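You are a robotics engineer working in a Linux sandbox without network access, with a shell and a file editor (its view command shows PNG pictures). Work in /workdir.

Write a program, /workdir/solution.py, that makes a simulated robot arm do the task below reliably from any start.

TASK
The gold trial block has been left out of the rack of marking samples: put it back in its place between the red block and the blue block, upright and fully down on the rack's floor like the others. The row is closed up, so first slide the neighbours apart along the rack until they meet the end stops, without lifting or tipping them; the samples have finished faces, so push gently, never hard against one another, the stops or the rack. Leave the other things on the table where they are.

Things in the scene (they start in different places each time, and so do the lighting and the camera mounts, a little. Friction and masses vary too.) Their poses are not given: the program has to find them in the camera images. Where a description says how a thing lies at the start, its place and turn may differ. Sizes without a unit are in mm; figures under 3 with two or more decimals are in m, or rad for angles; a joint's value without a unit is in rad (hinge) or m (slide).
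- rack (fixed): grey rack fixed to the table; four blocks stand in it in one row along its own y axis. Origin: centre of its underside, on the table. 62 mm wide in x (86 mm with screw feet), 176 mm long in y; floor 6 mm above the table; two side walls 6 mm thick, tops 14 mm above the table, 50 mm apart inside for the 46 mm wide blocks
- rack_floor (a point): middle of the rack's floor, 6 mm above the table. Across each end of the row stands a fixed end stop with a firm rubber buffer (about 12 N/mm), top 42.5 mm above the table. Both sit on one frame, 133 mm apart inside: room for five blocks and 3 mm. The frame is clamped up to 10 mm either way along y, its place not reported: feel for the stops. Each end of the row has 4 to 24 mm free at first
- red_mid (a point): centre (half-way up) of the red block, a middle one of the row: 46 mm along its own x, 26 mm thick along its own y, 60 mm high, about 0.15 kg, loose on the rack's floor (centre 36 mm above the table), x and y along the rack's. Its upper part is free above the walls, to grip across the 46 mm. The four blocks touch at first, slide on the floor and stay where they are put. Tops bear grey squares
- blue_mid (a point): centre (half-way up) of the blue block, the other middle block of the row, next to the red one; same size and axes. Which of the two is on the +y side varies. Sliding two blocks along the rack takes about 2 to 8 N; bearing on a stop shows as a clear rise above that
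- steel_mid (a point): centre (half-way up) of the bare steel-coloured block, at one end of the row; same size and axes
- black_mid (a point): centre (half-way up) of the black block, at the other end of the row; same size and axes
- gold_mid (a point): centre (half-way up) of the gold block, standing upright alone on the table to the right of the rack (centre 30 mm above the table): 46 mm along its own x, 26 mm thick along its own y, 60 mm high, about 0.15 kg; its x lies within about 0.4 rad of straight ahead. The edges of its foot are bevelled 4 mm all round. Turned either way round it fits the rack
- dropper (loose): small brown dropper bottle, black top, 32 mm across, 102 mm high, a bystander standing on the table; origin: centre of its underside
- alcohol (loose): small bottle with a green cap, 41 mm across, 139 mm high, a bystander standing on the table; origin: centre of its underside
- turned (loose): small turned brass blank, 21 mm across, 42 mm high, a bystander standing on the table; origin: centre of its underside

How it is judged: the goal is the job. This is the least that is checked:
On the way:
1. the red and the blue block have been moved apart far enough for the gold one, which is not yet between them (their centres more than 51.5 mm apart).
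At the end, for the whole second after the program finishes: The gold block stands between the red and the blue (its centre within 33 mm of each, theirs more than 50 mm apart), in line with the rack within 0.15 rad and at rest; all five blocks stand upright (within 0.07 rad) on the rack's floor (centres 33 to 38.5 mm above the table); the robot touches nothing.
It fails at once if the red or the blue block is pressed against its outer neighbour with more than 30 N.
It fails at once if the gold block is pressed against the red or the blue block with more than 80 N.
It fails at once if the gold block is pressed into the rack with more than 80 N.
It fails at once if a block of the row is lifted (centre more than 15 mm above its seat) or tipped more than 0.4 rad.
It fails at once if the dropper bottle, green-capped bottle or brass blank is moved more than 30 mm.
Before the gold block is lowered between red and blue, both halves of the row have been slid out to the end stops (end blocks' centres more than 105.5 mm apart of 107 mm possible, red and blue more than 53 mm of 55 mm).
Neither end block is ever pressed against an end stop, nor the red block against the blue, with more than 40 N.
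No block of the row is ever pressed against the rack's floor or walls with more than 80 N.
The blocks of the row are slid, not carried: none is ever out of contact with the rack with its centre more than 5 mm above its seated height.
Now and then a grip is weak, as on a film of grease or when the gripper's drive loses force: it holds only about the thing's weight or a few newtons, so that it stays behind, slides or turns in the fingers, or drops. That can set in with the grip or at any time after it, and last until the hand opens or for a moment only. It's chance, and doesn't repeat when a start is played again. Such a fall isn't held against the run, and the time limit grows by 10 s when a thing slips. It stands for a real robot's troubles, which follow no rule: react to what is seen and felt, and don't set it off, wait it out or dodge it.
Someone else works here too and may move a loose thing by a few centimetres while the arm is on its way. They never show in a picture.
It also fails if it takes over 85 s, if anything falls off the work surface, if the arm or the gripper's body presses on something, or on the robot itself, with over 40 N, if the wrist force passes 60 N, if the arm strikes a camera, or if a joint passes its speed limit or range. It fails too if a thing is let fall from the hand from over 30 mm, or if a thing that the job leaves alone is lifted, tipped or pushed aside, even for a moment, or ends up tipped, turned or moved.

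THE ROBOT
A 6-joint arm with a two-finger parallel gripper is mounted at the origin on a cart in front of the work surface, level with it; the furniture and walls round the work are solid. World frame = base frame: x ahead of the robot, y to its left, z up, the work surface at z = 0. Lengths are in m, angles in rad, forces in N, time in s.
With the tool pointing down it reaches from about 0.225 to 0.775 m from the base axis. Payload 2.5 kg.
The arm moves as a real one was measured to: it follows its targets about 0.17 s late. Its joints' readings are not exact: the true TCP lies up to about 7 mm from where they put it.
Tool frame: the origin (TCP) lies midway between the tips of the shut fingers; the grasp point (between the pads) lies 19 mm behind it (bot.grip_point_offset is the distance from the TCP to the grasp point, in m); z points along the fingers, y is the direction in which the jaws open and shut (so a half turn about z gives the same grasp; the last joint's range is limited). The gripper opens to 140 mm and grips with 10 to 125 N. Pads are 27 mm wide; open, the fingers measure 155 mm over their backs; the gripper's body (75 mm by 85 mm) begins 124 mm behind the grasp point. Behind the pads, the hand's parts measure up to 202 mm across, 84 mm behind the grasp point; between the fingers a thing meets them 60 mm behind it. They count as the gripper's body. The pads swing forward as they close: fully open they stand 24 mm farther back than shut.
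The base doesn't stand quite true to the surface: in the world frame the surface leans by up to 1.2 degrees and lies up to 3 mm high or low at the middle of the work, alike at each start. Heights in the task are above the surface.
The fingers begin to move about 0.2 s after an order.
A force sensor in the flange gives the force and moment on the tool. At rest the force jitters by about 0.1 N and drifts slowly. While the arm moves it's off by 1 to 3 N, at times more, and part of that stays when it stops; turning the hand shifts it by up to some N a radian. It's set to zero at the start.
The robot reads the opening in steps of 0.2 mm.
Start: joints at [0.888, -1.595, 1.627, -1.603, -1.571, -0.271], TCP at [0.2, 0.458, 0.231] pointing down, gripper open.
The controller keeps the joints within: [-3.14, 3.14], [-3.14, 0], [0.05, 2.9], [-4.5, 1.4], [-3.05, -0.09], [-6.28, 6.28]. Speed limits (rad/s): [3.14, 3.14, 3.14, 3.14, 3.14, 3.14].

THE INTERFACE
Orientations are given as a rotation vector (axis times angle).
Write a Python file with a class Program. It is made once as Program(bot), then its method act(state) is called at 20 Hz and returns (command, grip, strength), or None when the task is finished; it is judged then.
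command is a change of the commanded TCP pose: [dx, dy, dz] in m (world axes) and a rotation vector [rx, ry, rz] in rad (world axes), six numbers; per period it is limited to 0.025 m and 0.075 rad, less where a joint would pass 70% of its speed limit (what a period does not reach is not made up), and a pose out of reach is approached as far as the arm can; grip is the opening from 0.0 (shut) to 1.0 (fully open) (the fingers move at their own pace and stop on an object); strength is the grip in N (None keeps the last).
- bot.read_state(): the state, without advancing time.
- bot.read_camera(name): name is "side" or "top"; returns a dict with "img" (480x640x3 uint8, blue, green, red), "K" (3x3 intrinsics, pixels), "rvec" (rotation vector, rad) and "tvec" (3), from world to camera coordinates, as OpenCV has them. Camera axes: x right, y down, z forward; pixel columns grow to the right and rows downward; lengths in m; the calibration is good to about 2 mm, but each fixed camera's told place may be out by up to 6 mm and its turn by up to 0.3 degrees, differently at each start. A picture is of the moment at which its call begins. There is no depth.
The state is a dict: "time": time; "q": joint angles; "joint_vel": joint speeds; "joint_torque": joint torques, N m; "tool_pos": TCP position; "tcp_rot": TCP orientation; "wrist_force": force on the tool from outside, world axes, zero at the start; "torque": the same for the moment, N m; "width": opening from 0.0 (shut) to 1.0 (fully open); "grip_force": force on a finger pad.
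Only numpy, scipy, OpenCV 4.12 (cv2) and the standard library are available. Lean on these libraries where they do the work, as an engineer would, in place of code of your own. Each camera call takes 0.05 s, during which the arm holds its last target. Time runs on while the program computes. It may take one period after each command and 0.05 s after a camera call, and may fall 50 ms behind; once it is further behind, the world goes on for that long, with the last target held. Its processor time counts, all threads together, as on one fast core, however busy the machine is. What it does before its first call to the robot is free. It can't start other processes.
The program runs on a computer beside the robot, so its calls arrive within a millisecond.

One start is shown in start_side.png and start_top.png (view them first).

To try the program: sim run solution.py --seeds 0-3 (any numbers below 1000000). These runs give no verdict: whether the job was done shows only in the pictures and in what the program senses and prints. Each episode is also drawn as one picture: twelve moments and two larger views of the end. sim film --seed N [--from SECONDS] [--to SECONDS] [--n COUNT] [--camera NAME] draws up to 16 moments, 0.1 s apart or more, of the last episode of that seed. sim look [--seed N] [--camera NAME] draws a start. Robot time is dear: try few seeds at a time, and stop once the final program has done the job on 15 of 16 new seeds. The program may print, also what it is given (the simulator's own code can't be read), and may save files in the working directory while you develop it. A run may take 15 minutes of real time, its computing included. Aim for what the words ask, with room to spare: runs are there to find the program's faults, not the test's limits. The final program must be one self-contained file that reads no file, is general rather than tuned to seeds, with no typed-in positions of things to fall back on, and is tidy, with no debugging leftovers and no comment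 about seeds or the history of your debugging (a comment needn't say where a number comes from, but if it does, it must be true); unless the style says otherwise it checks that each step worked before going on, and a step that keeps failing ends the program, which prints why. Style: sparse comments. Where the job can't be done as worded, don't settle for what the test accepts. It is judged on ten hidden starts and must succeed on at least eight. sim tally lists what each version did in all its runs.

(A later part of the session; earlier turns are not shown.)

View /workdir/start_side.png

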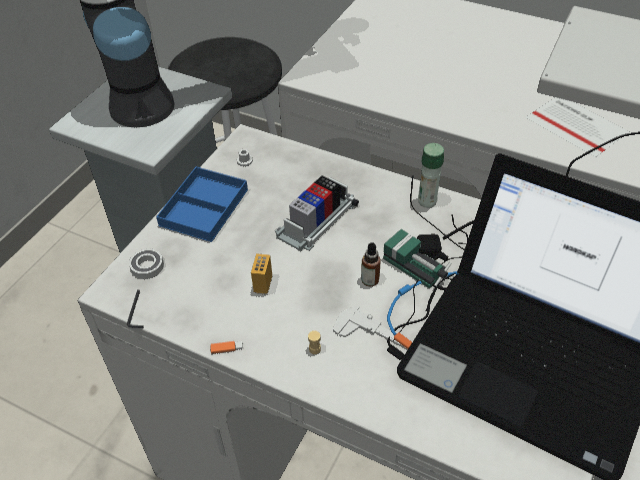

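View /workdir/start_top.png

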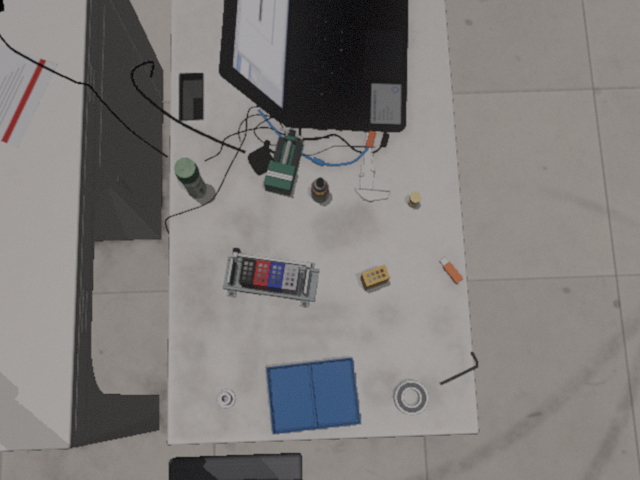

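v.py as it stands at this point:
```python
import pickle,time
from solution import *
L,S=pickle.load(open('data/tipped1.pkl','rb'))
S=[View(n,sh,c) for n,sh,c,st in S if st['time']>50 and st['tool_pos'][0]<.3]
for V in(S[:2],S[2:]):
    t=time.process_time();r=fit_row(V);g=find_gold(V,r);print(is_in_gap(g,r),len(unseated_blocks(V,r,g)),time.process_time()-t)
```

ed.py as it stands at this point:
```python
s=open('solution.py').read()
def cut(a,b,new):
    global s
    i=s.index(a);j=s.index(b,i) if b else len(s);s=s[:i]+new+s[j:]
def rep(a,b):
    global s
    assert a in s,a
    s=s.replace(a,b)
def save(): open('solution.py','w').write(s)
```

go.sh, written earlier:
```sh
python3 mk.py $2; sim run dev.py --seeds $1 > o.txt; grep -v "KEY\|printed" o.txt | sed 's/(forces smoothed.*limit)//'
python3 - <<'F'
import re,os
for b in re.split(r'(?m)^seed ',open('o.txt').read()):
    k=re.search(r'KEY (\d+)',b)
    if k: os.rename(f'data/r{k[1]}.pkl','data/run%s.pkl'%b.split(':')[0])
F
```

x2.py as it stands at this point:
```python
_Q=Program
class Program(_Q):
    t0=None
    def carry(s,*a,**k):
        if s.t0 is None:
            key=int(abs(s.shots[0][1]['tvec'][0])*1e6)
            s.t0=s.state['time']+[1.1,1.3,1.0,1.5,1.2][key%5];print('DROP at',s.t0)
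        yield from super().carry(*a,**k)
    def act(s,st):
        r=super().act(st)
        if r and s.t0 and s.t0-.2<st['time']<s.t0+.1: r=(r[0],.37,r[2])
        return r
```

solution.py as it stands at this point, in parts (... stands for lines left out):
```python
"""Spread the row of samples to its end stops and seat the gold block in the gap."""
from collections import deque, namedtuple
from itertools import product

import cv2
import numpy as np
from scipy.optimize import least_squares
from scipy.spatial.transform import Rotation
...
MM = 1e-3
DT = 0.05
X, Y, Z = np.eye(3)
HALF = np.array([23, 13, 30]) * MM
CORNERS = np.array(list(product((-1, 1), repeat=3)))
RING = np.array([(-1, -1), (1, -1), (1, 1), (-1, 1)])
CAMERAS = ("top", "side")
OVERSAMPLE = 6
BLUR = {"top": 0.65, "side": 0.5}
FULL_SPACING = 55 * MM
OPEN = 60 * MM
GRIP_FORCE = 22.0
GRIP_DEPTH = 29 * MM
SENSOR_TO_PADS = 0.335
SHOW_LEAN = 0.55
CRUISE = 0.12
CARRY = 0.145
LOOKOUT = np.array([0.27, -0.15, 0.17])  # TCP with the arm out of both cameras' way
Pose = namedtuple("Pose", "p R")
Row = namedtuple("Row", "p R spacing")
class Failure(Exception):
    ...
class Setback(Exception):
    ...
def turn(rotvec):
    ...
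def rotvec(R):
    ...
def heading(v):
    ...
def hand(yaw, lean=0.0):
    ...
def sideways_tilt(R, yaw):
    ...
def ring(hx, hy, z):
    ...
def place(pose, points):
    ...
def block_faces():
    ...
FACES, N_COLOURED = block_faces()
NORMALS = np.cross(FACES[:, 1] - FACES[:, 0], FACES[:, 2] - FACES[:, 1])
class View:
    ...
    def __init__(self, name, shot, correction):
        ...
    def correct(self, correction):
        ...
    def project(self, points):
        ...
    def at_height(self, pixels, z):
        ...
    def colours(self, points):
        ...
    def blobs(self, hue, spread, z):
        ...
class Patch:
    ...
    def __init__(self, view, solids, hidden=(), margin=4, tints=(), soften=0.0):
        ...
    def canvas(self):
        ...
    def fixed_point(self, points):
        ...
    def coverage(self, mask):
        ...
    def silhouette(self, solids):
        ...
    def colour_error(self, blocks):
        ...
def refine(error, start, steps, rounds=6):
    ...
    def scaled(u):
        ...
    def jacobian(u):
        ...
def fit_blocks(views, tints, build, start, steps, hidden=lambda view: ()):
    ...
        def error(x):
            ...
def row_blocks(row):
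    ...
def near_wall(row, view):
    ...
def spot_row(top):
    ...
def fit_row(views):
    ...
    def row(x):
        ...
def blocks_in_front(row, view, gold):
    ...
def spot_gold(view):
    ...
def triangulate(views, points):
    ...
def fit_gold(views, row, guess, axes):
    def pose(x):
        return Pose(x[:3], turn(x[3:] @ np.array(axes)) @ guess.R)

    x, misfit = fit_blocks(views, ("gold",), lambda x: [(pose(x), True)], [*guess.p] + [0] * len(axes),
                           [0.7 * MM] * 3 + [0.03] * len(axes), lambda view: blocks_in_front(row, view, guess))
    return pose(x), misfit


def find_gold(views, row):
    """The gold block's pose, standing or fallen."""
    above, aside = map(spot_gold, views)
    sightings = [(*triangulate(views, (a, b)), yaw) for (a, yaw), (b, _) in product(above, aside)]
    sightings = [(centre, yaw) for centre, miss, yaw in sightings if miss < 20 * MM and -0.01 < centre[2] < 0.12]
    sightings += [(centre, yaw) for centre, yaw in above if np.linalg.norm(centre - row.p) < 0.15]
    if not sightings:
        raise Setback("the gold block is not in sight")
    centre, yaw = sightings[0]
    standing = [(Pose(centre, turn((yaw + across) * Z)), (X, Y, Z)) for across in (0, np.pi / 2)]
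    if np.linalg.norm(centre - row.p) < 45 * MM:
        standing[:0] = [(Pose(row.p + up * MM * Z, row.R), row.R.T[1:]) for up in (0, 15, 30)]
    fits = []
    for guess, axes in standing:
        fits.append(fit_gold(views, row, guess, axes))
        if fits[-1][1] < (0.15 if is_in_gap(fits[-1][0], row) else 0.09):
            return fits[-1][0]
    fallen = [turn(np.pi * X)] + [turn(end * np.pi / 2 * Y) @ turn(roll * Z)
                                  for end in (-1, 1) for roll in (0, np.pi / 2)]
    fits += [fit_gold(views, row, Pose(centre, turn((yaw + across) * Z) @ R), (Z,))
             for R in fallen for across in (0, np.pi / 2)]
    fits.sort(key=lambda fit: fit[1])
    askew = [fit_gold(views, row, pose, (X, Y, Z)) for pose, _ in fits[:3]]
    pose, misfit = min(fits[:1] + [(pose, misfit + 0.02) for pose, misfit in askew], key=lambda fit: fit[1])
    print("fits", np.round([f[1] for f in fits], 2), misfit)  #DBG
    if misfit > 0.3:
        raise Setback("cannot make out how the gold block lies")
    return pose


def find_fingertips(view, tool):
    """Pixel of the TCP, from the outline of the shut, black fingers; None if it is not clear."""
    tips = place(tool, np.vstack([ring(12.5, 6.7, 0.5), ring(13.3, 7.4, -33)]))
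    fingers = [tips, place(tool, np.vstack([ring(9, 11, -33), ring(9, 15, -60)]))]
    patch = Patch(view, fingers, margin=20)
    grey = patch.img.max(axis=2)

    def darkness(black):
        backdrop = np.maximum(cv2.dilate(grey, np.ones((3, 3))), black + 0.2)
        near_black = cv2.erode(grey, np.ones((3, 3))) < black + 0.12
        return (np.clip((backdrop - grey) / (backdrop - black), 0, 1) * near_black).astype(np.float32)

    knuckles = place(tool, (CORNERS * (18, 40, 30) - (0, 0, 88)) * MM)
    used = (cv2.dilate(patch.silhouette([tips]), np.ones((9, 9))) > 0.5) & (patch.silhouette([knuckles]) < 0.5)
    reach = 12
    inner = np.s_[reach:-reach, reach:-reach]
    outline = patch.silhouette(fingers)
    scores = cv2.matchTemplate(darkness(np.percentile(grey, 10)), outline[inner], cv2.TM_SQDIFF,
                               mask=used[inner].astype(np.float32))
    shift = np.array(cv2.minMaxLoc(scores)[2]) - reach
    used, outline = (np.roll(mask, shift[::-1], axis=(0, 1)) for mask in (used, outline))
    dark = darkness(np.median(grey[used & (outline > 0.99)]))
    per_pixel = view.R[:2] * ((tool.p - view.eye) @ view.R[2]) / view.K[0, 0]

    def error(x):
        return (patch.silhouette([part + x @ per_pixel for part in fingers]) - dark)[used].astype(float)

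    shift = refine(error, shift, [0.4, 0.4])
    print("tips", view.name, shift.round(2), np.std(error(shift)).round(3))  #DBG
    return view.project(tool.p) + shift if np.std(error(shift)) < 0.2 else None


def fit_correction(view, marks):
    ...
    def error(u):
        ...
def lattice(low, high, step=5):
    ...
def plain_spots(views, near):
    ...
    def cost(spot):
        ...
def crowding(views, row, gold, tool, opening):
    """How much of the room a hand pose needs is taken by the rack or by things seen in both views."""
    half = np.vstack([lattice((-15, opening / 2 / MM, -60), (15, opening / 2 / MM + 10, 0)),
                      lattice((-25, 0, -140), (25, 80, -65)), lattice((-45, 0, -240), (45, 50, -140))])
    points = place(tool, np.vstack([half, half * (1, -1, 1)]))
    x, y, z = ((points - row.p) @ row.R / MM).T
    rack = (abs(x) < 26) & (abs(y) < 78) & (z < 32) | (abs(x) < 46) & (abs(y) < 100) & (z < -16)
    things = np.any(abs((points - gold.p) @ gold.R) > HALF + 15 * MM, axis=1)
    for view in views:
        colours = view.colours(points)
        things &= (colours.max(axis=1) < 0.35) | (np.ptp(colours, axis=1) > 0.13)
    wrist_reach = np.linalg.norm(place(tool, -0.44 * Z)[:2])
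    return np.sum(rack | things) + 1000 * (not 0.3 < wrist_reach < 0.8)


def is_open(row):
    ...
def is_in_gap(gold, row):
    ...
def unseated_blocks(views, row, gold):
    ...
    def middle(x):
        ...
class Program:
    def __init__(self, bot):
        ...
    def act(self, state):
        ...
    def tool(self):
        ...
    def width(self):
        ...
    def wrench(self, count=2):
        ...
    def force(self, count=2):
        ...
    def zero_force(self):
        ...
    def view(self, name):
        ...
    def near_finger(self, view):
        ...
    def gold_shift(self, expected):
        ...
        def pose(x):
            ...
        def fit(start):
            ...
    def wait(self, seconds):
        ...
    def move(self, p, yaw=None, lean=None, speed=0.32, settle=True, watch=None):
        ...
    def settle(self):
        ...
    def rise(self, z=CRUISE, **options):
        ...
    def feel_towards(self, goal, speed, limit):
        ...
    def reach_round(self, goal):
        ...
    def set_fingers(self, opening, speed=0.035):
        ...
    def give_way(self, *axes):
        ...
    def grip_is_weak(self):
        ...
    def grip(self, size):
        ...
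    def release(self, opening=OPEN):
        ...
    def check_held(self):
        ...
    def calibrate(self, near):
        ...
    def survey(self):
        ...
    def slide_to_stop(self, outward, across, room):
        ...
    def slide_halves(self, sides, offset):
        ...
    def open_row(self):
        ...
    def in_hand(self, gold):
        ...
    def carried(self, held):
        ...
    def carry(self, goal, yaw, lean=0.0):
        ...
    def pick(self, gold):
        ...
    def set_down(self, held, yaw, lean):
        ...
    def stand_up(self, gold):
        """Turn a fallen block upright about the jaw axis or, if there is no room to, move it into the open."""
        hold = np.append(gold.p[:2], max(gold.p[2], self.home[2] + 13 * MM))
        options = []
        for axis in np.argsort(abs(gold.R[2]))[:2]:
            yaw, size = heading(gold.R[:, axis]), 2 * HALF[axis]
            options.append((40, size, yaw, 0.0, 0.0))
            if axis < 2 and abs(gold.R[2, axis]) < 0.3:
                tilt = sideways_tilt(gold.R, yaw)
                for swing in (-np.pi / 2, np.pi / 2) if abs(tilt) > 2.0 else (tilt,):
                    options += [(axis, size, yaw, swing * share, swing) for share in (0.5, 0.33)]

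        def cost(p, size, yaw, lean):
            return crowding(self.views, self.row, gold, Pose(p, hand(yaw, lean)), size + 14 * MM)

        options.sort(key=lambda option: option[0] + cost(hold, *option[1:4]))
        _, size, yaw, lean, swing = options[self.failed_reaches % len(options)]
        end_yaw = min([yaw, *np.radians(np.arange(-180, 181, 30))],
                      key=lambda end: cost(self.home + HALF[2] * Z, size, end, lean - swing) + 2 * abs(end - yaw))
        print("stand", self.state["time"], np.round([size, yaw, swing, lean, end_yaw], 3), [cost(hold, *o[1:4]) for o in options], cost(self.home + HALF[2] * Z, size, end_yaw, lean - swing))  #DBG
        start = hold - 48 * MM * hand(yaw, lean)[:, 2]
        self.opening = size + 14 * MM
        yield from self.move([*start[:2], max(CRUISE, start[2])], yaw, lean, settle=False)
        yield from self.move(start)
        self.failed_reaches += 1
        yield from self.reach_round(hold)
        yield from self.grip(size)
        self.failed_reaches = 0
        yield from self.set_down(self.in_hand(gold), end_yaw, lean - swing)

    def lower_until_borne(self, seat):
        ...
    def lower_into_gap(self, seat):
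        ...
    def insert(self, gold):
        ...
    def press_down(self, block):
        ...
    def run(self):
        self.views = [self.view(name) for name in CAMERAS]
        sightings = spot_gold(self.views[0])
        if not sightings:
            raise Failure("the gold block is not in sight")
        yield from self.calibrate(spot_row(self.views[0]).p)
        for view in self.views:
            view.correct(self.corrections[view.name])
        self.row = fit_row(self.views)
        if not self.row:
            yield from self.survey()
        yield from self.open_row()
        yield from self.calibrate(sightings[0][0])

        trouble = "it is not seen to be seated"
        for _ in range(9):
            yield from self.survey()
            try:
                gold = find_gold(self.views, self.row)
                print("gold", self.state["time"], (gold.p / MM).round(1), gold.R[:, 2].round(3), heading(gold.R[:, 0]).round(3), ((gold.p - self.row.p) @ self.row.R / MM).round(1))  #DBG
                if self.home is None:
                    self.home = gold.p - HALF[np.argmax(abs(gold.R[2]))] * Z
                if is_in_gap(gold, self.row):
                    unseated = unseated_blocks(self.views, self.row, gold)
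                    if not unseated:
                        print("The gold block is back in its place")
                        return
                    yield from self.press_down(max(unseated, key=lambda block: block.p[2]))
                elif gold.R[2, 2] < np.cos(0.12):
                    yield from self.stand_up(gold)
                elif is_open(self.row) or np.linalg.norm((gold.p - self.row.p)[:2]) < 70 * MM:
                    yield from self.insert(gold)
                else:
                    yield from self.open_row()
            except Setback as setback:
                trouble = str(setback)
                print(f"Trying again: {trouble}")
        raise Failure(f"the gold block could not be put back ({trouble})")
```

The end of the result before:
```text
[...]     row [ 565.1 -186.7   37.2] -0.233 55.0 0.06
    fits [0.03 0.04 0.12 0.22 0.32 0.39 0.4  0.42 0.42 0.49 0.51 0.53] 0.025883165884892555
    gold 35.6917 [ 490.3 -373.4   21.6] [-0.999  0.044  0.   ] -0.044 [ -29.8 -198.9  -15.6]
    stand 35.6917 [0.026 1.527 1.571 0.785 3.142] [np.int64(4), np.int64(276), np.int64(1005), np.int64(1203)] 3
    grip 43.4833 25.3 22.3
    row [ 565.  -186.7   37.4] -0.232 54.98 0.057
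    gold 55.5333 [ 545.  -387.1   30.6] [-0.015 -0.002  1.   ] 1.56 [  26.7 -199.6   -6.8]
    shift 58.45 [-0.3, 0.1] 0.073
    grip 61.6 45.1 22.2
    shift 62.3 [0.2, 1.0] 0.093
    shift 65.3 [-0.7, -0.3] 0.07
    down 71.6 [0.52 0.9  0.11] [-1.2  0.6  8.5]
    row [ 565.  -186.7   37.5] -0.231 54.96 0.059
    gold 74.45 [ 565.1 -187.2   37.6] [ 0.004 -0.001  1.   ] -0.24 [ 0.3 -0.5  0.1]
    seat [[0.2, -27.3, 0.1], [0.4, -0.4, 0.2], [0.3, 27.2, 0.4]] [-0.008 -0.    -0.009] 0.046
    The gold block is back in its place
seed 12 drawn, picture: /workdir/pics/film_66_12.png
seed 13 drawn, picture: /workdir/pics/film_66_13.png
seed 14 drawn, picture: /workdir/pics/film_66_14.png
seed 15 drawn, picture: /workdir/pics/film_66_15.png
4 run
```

```bash
cd /workdir; for k in 12 13 14 15; do cp data/run$k.pkl data/drop$k.pkl; done; cat > v.py <<'E'
import pickle,cv2,sys,numpy as np
r=[]
for k in sys.argv[1:]:
  L,S=pickle.load(open(f'data/drop{k}.pkl','rb'))
  a,b=[x for x in S if x[3]['time']>33 and x[3]['tool_pos'][0]<.3][:2]
  r.append(cv2.resize(np.vstack([a[1]['img'][180:370,230:450],b[1]['img'][160:340,190:410]]),None,fx=2.2,fy=2.2,interpolation=2))
cv2.imwrite('a.png',np.hstack(r))
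E
python3 v.py 12 13 14 15
```

View /workdir/a.png

View /workdir/pics/film_66_14.png

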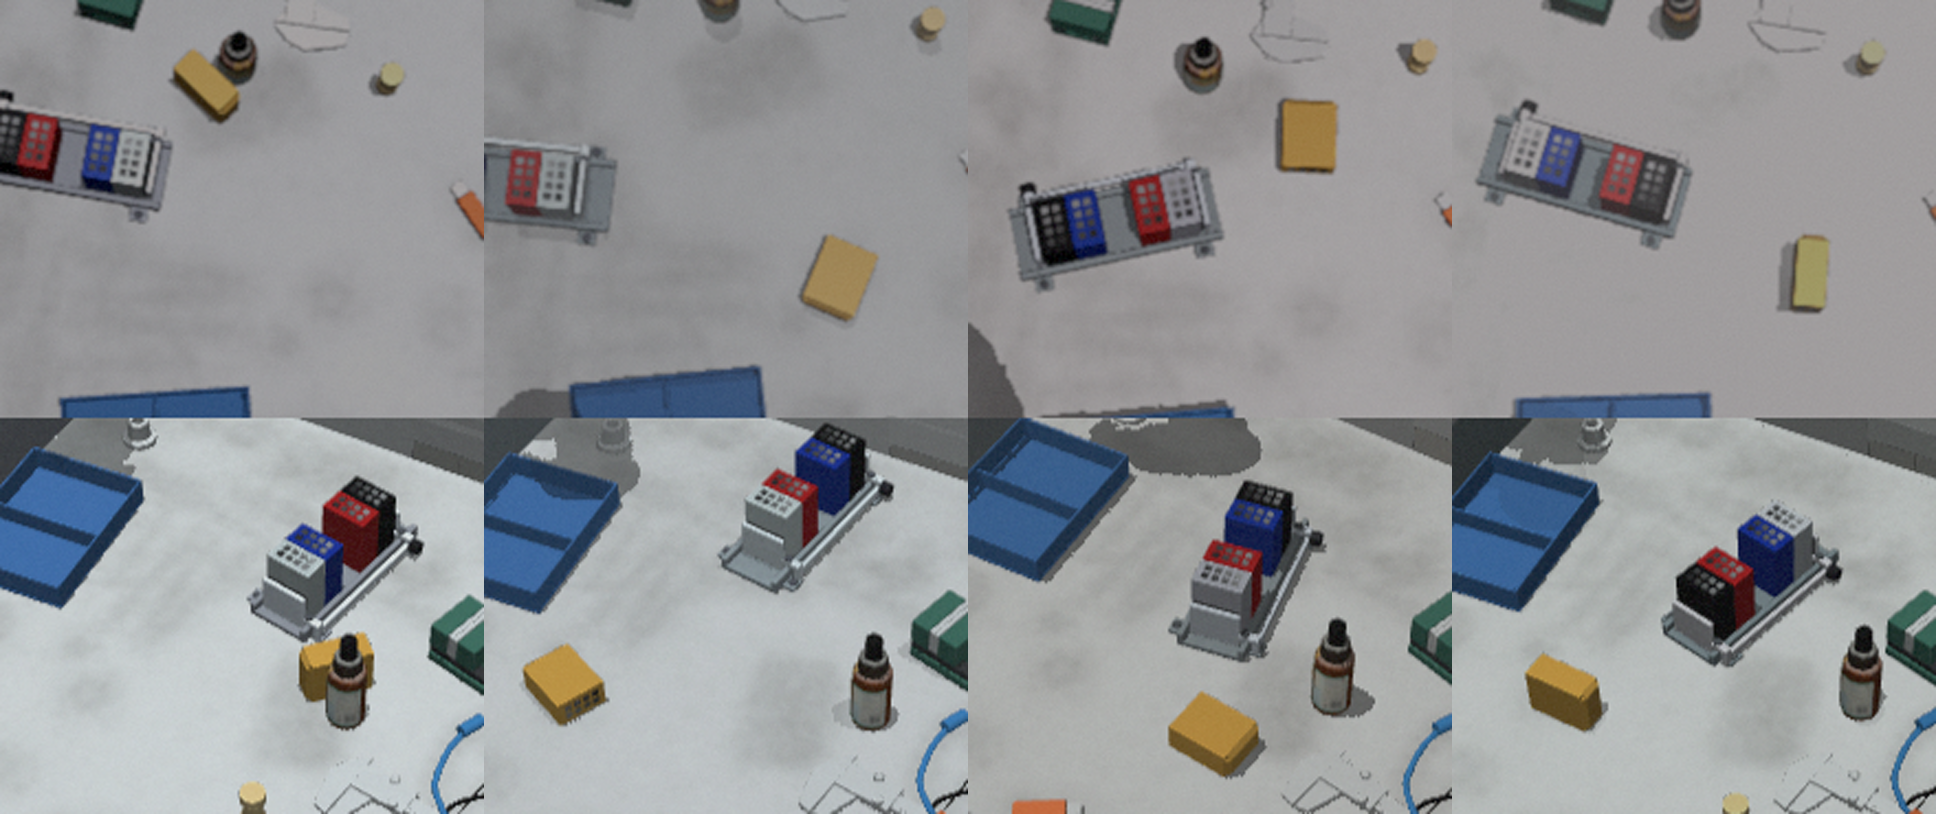

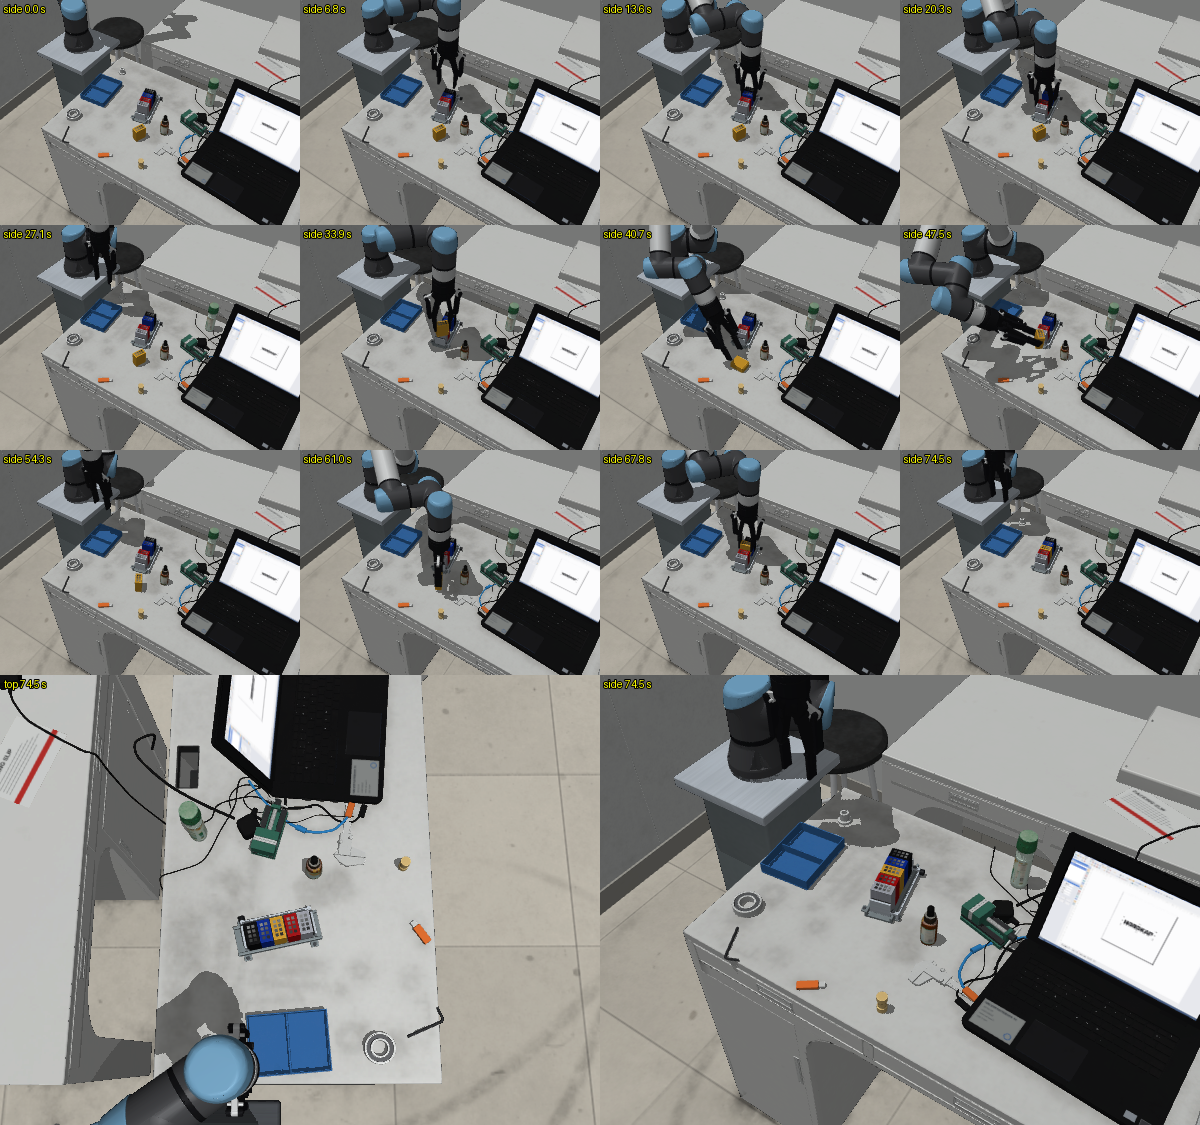

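```bash
cd /workdir; python3 - <<'E'
from ed import *
cut("def find_gold(","def find_fingertips",'''def best_gold_pose(views, row, centre, yaw):
    """Try the ways the block may stand or lie near a sighting; returns the pose and its misfit."""
    standing = [(Pose(centre, turn((yaw + across) * Z)), (X, Y, Z)) for across in (0, np.pi / 2)]
    if np.linalg.norm(centre - row.p) < 45 * MM:
        standing[:0] = [(Pose(row.p + up * MM * Z, row.R), row.R.T[1:]) for up in (0, 15, 30)]
    fits = []
    for guess, axes in standing:
        fits.append(fit_gold(views, row, guess, axes))
        if fits[-1][1] < (0.15 if is_in_gap(fits[-1][0], row) else 0.09):
            return fits[-1]
    fallen = [turn(np.pi * X)] + [turn(end * np.pi / 2 * Y) @ turn(roll * Z)
                                  for end in (-1, 1) for roll in (0, np.pi / 2)]
    fits += [fit_gold(views, row, Pose(centre, turn((yaw + across) * Z) @ R), (Z,))
             for R in fallen for across in (0, np.pi / 2)]
    fits.sort(key=lambda fit: fit[1])
    askew = [fit_gold(views, row, pose, (X, Y, Z)) for pose, _ in fits[:3]]
    print("fits", np.round([f[1] for f in fits[:4] + askew], 2))  #DBG
    return min(fits[:1] + [(pose, misfit + 0.02) for pose, misfit in askew], key=lambda fit: fit[1])


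def find_gold(views, row):
    top = views[0]
    above, aside = map(spot_gold, views)
    if not above:
        raise Setback("the gold block is not in sight")
    sightings = [(*triangulate(views, (a, b)), yaw) for (a, yaw), (b, _) in product(above, aside)]
    sightings = [(centre, yaw) for centre, miss, yaw in sightings if miss < 20 * MM and -0.01 < centre[2] < 0.12]
    pose, misfit = best_gold_pose(views, row, *(sightings or above)[0])
    if misfit > 0.2 and np.any(abs((pose.p - row.p) @ row.R[:, :2]) > (50 * MM, 100 * MM)):
        # Something may stand before the side camera: go by the top one, with the block on the table.
        flat, flat_misfit = best_gold_pose([top], row, *above[0])
        if flat_misfit < 0.12:
            z = row.p[2] - 36 * MM + abs(flat.R[2]) @ HALF
            return Pose(top.at_height(top.project(flat.p), z), flat.R)
    if misfit > 0.35:
        raise Setback("cannot make out how the gold block lies")
    return pose


''')
rep("    things = np.any(abs((points - gold.p) @ gold.R) > HALF + 15 * MM, axis=1)\n","    beneath = views[0].at_height(views[0].project(points), gold.p[2])\n    things = np.any(abs((beneath - gold.p) @ gold.R) > HALF + 8 * MM, axis=1)\n")
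rep("options.append((40,","options.append((25,")
rep('''        trouble = "it is not seen to be seated"
''','''        setbacks = Counter()
''')
rep('''                trouble = str(setback)
                print(f"Trying again: {trouble}")
        raise Failure(f"the gold block could not be put back ({trouble})")''','''                setbacks[str(setback)] += 1
                if setbacks[str(setback)] > 3:
                    raise Failure(f"{setback}, again and again") from None
                print(f"Trying again: {setback}")
        raise Failure("the gold block is still not seated after many tries")''')
rep("import deque,","import Counter, deque,")
save()
E
sed 's/\[1.1,1.3,1.0,1.5,1.2\]/[2.4,1.7,3.2,4.3,2.0]/' x2.py > x3.py
bash go.sh 12 x2.py | grep -v "tips\|stop [0-9]" | sed -n '1,2p;/DROP/,$p';bash go.sh 16-20 x3.py | grep -v "tips\|stop [0-9]" | awk '/^seed/{p=0;print} /peaks/{print} /DROP/{p=1} p'; for k in 16 17 18 19 20; do cp data/run$k.pkl data/drop$k.pkl; done; python3 v.py 16 17 18 19 20
```

View /workdir/a.png

```text
seed 12: stopped at 85.00 s: out of time (85.0 s, 5.8 s of it while the program computed)
  peaks : {'wrist_N': 10.85, 'joint_speed': 0.49}
    DROP at 35.775
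    Trying again: the gold block fell from the fingers
    row [ 583.2 -139.4   37.8] -0.163 55.02 0.045
    fits [0.03 0.04 0.18 0.2  0.03 0.04 0.14]
    gold 37.825 [ 632.3 -280.    24.8] [0.81  0.586 0.   ] 0.627 [  71.1 -130.8  -13. ]
    stand 37.825 [0.06  0.627 0.    0.    0.627] [np.int64(335), np.int64(362), np.int64(1220), np.int64(1493)] 0
    grip 44.8917 59.0 22.7
    row [ 583.2 -139.4   37.8] -0.163 54.95 0.044
    fits [0.03 0.04 0.19 0.19 0.03 0.03 0.15]
    gold 53.3417 [ 566.6 -339.9   23.2] [0.811 0.585 0.   ] 0.624 [  16.1 -200.6  -14.6]
    stand 53.3417 [0.06  0.624 0.    0.    0.624] [np.int64(0), np.int64(25), np.int64(305), np.int64(1234)] 0
    grip 60.325 59.0 22.6
    row [ 583.3 -139.4   37.8] -0.163 54.99 0.044
    fits [0.03 0.04 0.19 0.2  0.03 0.03 0.15]
    gold 68.575 [ 566.9 -340.5   23.2] [0.814 0.581 0.   ] 0.62 [  16.4 -201.1  -14.5]
    stand 68.575 [0.06 0.62 0.   0.   0.62] [np.int64(0), np.int64(24), np.int64(303), np.int64(1209)] 0
    grip 75.5833 59.0 22.6
    row [ 583.2 -139.4   37.8] -0.163 55.02 0.044
    fits [0.03 0.04 0.18 0.19 0.03 0.03 0.15]
    gold 83.9333 [ 567.1 -340.7   23.2] [0.815 0.579 0.   ] 0.618 [  16.7 -201.2  -14.6]
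    stand 83.9333 [0.06  0.618 0.    0.    0.618] [np.int64(0), np.int64(24), np.int64(314), np.int64(1211)] 0
seed 12 drawn, picture: /workdir/pics/film_67_12.png
1 run
seed 16: stopped at 85.00 s: out of time (85.0 s, 6.29 s of it while the program computed)
  peaks : {'wrist_N': 27.41, 'joint_speed': 0.54}; upsets: ['gold was moved 20 mm at 3.3 s']
    DROP at 39.3583
    shift 37.575 [0.4, 0.0] 0.083
    Trying again: the gold block fell from the fingers
    row [ 547.3 -272.2   36.4] 0.099 55.08 0.061
    fits [0.03 0.03 0.13 0.22 0.02 0.03 0.12]
    gold 41.725 [ 580.  -268.7   37.3] [0.991 0.137 0.   ] 0.137 [32.9  0.3  0.9]
    stand 41.725 [ 0.026 -1.434  0.     0.    -2.094] [np.int64(165), np.int64(175), np.int64(1037), np.int64(1088)] 34
    Trying again: the fingers met something on the way down
    row [ 547.5 -272.2   36.4] 0.097 54.85 0.059
    fits [0.03 0.03 0.13 0.22 0.02 0.03 0.12]
    gold 49.775 [ 579.9 -268.7   37.3] [0.991 0.137 0.   ] 0.137 [32.6  0.4  1. ]
    stand 49.775 [0.06  0.137 0.    0.    1.047] [np.int64(162), np.int64(174), np.int64(1037), np.int64(1091)] 34
    grip 56.8 59.0 22.6
    row [ 547.5 -272.2   36.4] 0.099 55.02 0.054
    fits [0.02 0.03 0.13 0.16 0.02 0.03 0.03]
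    gold 65.45 [ 448.4 -421.    20.3] [0.501 0.866 0.   ] 1.046 [-113.3 -138.3  -16.1]
    stand 65.45 [0.06  1.046 0.    0.    1.046] [np.int64(16), np.int64(87), np.int64(108), np.int64(113)] 34
    grip 72.375 59.0 23.1
    row [ 547.5 -272.2   36.4] 0.098 55.03 0.054
    fits [0.02 0.03 0.14 0.14 0.02 0.03 0.03]
    gold 80.275 [ 448.9 -421.6   20.4] [0.499 0.867 0.   ] 1.049 [-112.8 -139.   -15.9]
    stand 80.275 [0.06  1.049 0.    0.    1.049] [np.int64(23), np.int64(87), np.int64(106), np.int64(130)] 34
seed 17: stopped at 85.00 s: out of time (85.0 s, 3.52 s of it while the program computed)
  peaks : {'wrist_N': 11.31, 'joint_speed': 0.6}
    DROP at 35.2083
    shift 35.5583 [-0.5, -62.2, 416.2] 0.293
    Trying again: the gold block fell from the fingers
    row [462.5 -94.3  35.3] -0.068 54.93 0.042
    fits [0.17 0.17 0.19 0.29 0.19 0.05 0.06]
    gold 37.125 [415.5 -90.1  29.8] [ 0.921 -0.079  0.381] -0.086 [-47.2   1.   -5.4]
    stand 37.125 [0.026 1.485 0.    0.    1.485] [np.int64(289), np.int64(413), np.int64(443), np.int64(669)] 0
    grip 44.525 25.1 21.8
    row [462.6 -94.3  35.2] -0.067 55.0 0.045
    fits [0.02 0.04 0.11 0.21 0.03 0.04 0.1 ]
    gold 54.175 [ 424.8 -469.    20. ] [-0.995  0.099  0.   ] -0.099 [ -12.6 -376.4  -15.2]
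    stand 54.175 [0.026 1.472 1.571 0.785 2.094] [np.int64(0), np.int64(0), np.int64(0), np.int64(0)] 0
    grip 61.9667 25.3 22.3
    row [462.6 -94.3  35.2] -0.067 54.98 0.045
    gold 72.4667 [ 415.2 -468.6   27.9] [-0.016 -0.     1.   ] 0.52 [ -22.3 -376.6   -7.3]
    shift 74.7667 [-0.1, 0.2] 0.058
    grip 77.9167 45.1 22.7
    shift 78.6167 [0.3, -0.1] 0.053
    shift 81.3167 [-0.4, -0.4] 0.056
seed 18: stopped at 95.01 s: out of time (95.01 s, 4.6 s of it while the program computed)
  peaks : {'wrist_N': 10.41, 'joint_speed': 0.53}; upsets: ['gold was moved 35 mm at 25.9 s']
    DROP at 41.675
    shift 39.575 [0.1, -2.2] 0.072
    Trying again: the gold block fell from the fingers
    row [561.3 -97.   36.7] -0.155 54.87 0.054
    fits [0.03 0.13 0.15 0.16 0.03 0.12 0.13]
    gold 43.975 [480.8 -83.3  29.9] [ 0.  0. -1.] -0.15 [-81.7   1.   -6.7]
    stand 43.975 [0.026 1.421 0.    0.    2.618] [np.int64(0), np.int64(26), np.int64(8), np.int64(62), np.int64(138), np.int64(152), np.int64(168), np.int64(711), np.int64(1013), np.int64(1326)] 0
    grip 51.2333 25.1 21.8
    row [561.3 -97.   36.7] -0.155 54.89 0.055
    fits [0.03 0.15 0.15 0.16 0.03 0.15 0.15]
    gold 61.6833 [ 620.2 -350.9   35. ] [ 0. -0. -1.] 1.046 [  97.3 -241.8   -1.7]
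    stand 61.6833 [ 0.046  1.046  1.571  0.785 -1.571] [np.int64(0), np.int64(0), np.int64(0), np.int64(4), np.int64(35), np.int64(39), np.int64(128), np.int64(240), np.int64(1090), np.int64(1154)] 0
    grip 68.9833 45.0 22.2
    row [561.3 -97.   36.7] -0.155 54.91 0.054
    fits [0.02 0.02 0.22 0.22 0.02 0.02 0.22]
    gold 82.1333 [ 620.6 -350.2   13.8] [ 1.    -0.003  0.   ] 1.568 [  97.7 -241.1  -22.9]
    stand 82.1333 [ 0.06  -0.003  0.     0.    -0.524] [np.int64(17), np.int64(106), np.int64(1262), np.int64(1956)] 0
    grip 89.2 58.7 22.7
seed 19: stopped at 85.00 s: out of time (85.0 s, 3.49 s of it while the program computed)
  peaks : {'wrist_N': 10.82, 'joint_speed': 0.56}
    DROP at 38.075
    shift 37.825 [-0.6, -0.8] 0.063
    Trying again: the gold block fell from the fingers
    row [ 587.9 -131.9   38.3] -0.219 55.35 0.046
    fits [0.04 0.14 0.15 0.2  0.04 0.14 0.16]
    gold 40.725 [ 505.3 -108.4   31.2] [ 0.  0. -1.] -0.278 [-85.8   4.9  -7.1]
    stand 40.725 [ 0.046 -0.278  1.571  0.518 -0.524] [np.int64(0), np.int64(0), np.int64(1), np.int64(51), np.int64(425), np.int64(427), np.int64(467), np.int64(1000), np.int64(1070), np.int64(1865)] 0
    grip 47.5417 45.3 21.6
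    row [ 588.  -131.9   38. ] -0.219 55.38 0.048
    fits [0.02 0.02 0.16 0.19 0.02 0.02 0.02]
    gold 57.4917 [ 448.5 -405.1   10.6] [0.524 0.852 0.   ] -0.552 [ -76.7 -297.1  -27.5]
    stand 57.4917 [ 0.046 -0.552  1.571  0.785 -0.552] [np.int64(0), np.int64(0), np.int64(0), np.int64(0)] 2
    grip 64.575 45.1 22.0
    row [ 588.  -131.9   38.2] -0.219 55.36 0.048
    gold 74.075 [ 447.1 -407.3   28.7] [-0.02   0.003  1.   ] -0.565 [ -77.5 -299.5   -9.5]
    shift 76.3833 [-0.1, -0.0] 0.059
    grip 79.5333 45.3 21.7
    shift 80.3833 [0.1, 1.4] 0.147
    shift 82.9917 [0.1, -0.3] 0.067
seed 20: ran (91.12 s, 4.17 s of it while the program computed)
  peaks : {'wrist_N': 16.18, 'joint_speed': 0.55}; upsets: ['gold was moved 26 mm at 15.6 s']
    DROP at 36.9583
    shift 36.8083 [-0.1, -1.1] 0.032
    Trying again: the gold block fell from the fingers
    row [ 474.6 -146.3   35.5] -0.001 53.65 0.06
    fits [0.18 0.2  0.2  0.21 0.07 0.07 0.18]
    gold 39.6083 [ 487.6 -144.1   33.5] [0.97  0.006 0.242] 0.203 [13.   2.3 -2. ]
    stand 39.6083 [0.06  0.007 0.    0.    1.047] [np.int64(79), np.int64(203), np.int64(246), np.int64(438)] 105
    grip 46.4083 62.4 21.6
    row [ 476.2 -146.1   35.6] -0.03 54.04 0.074
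    fits [0.03 0.04 0.17 0.18 0.03 0.04 0.03]
    gold 55.4083 [ 464.8 -411.1   21.3] [0.503 0.864 0.   ] 1.044 [  -3.4 -265.3  -14.2]
    stand 55.4083 [ 0.026 -0.527  1.571  0.785 -1.047] [np.int64(0), np.int64(0), np.int64(74), np.int64(214)] 0
    grip 62.475 25.3 22.3
    row [ 476.2 -146.1   35.5] -0.028 54.11 0.073
    gold 71.475 [ 462.6 -414.1   29.2] [-0.012 -0.01   1.   ] 0.519 [  -6.1 -268.2   -6.4]
    shift 73.775 [-0.0, 0.1] 0.043
    grip 76.925 45.3 21.9
    shift 77.625 [0.2, -0.1] 0.049
    shift 79.875 [-0.5, -1.3] 0.031
    down 86.425 [ 0.05  1.71 -0.06] [-1.9  0.8  8. ]
    row [ 475.9 -146.1   35.8] -0.034 54.51 0.085
    gold 89.075 [ 475.6 -145.8   35.6] [-0.018  0.001  1.   ] -0.038 [-0.3  0.3 -0.2]
    seat [[-0.1, -26.7, -0.1], [0.1, 0.2, -0.1], [1.0, 27.2, 0.1]] [-0.022 -0.029 -0.028] 0.062
    The gold block is back in its place
seed 16 drawn, picture: /workdir/pics/film_72_16.png
seed 17 drawn, picture: /workdir/pics/film_72_17.png
seed 18 drawn, picture: /workdir/pics/film_72_18.png
seed 19 drawn, picture: /workdir/pics/film_72_19.png
seed 20 drawn, picture: /workdir/pics/film_72_20.png
cp: cannot stat 'data/run16.pkl': No such file or directory
cp: cannot stat 'data/run17.pkl': No such file or directory
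cp: cannot stat 'data/run18.pkl': No such file or directory
cp: cannot stat 'data/run19.pkl': No such file or directory
Traceback (most recent call last):
  File "/workdir/v.py", line 4, in <module>
    L,S=pickle.load(open(f'data/drop{k}.pkl','rb'))
                    ~~~~^^^^^^^^^^^^^^^^^^^^^^^^^^
FileNotFoundError: [Errno 2] No such file or directory: 'data/drop16.pkl'
```

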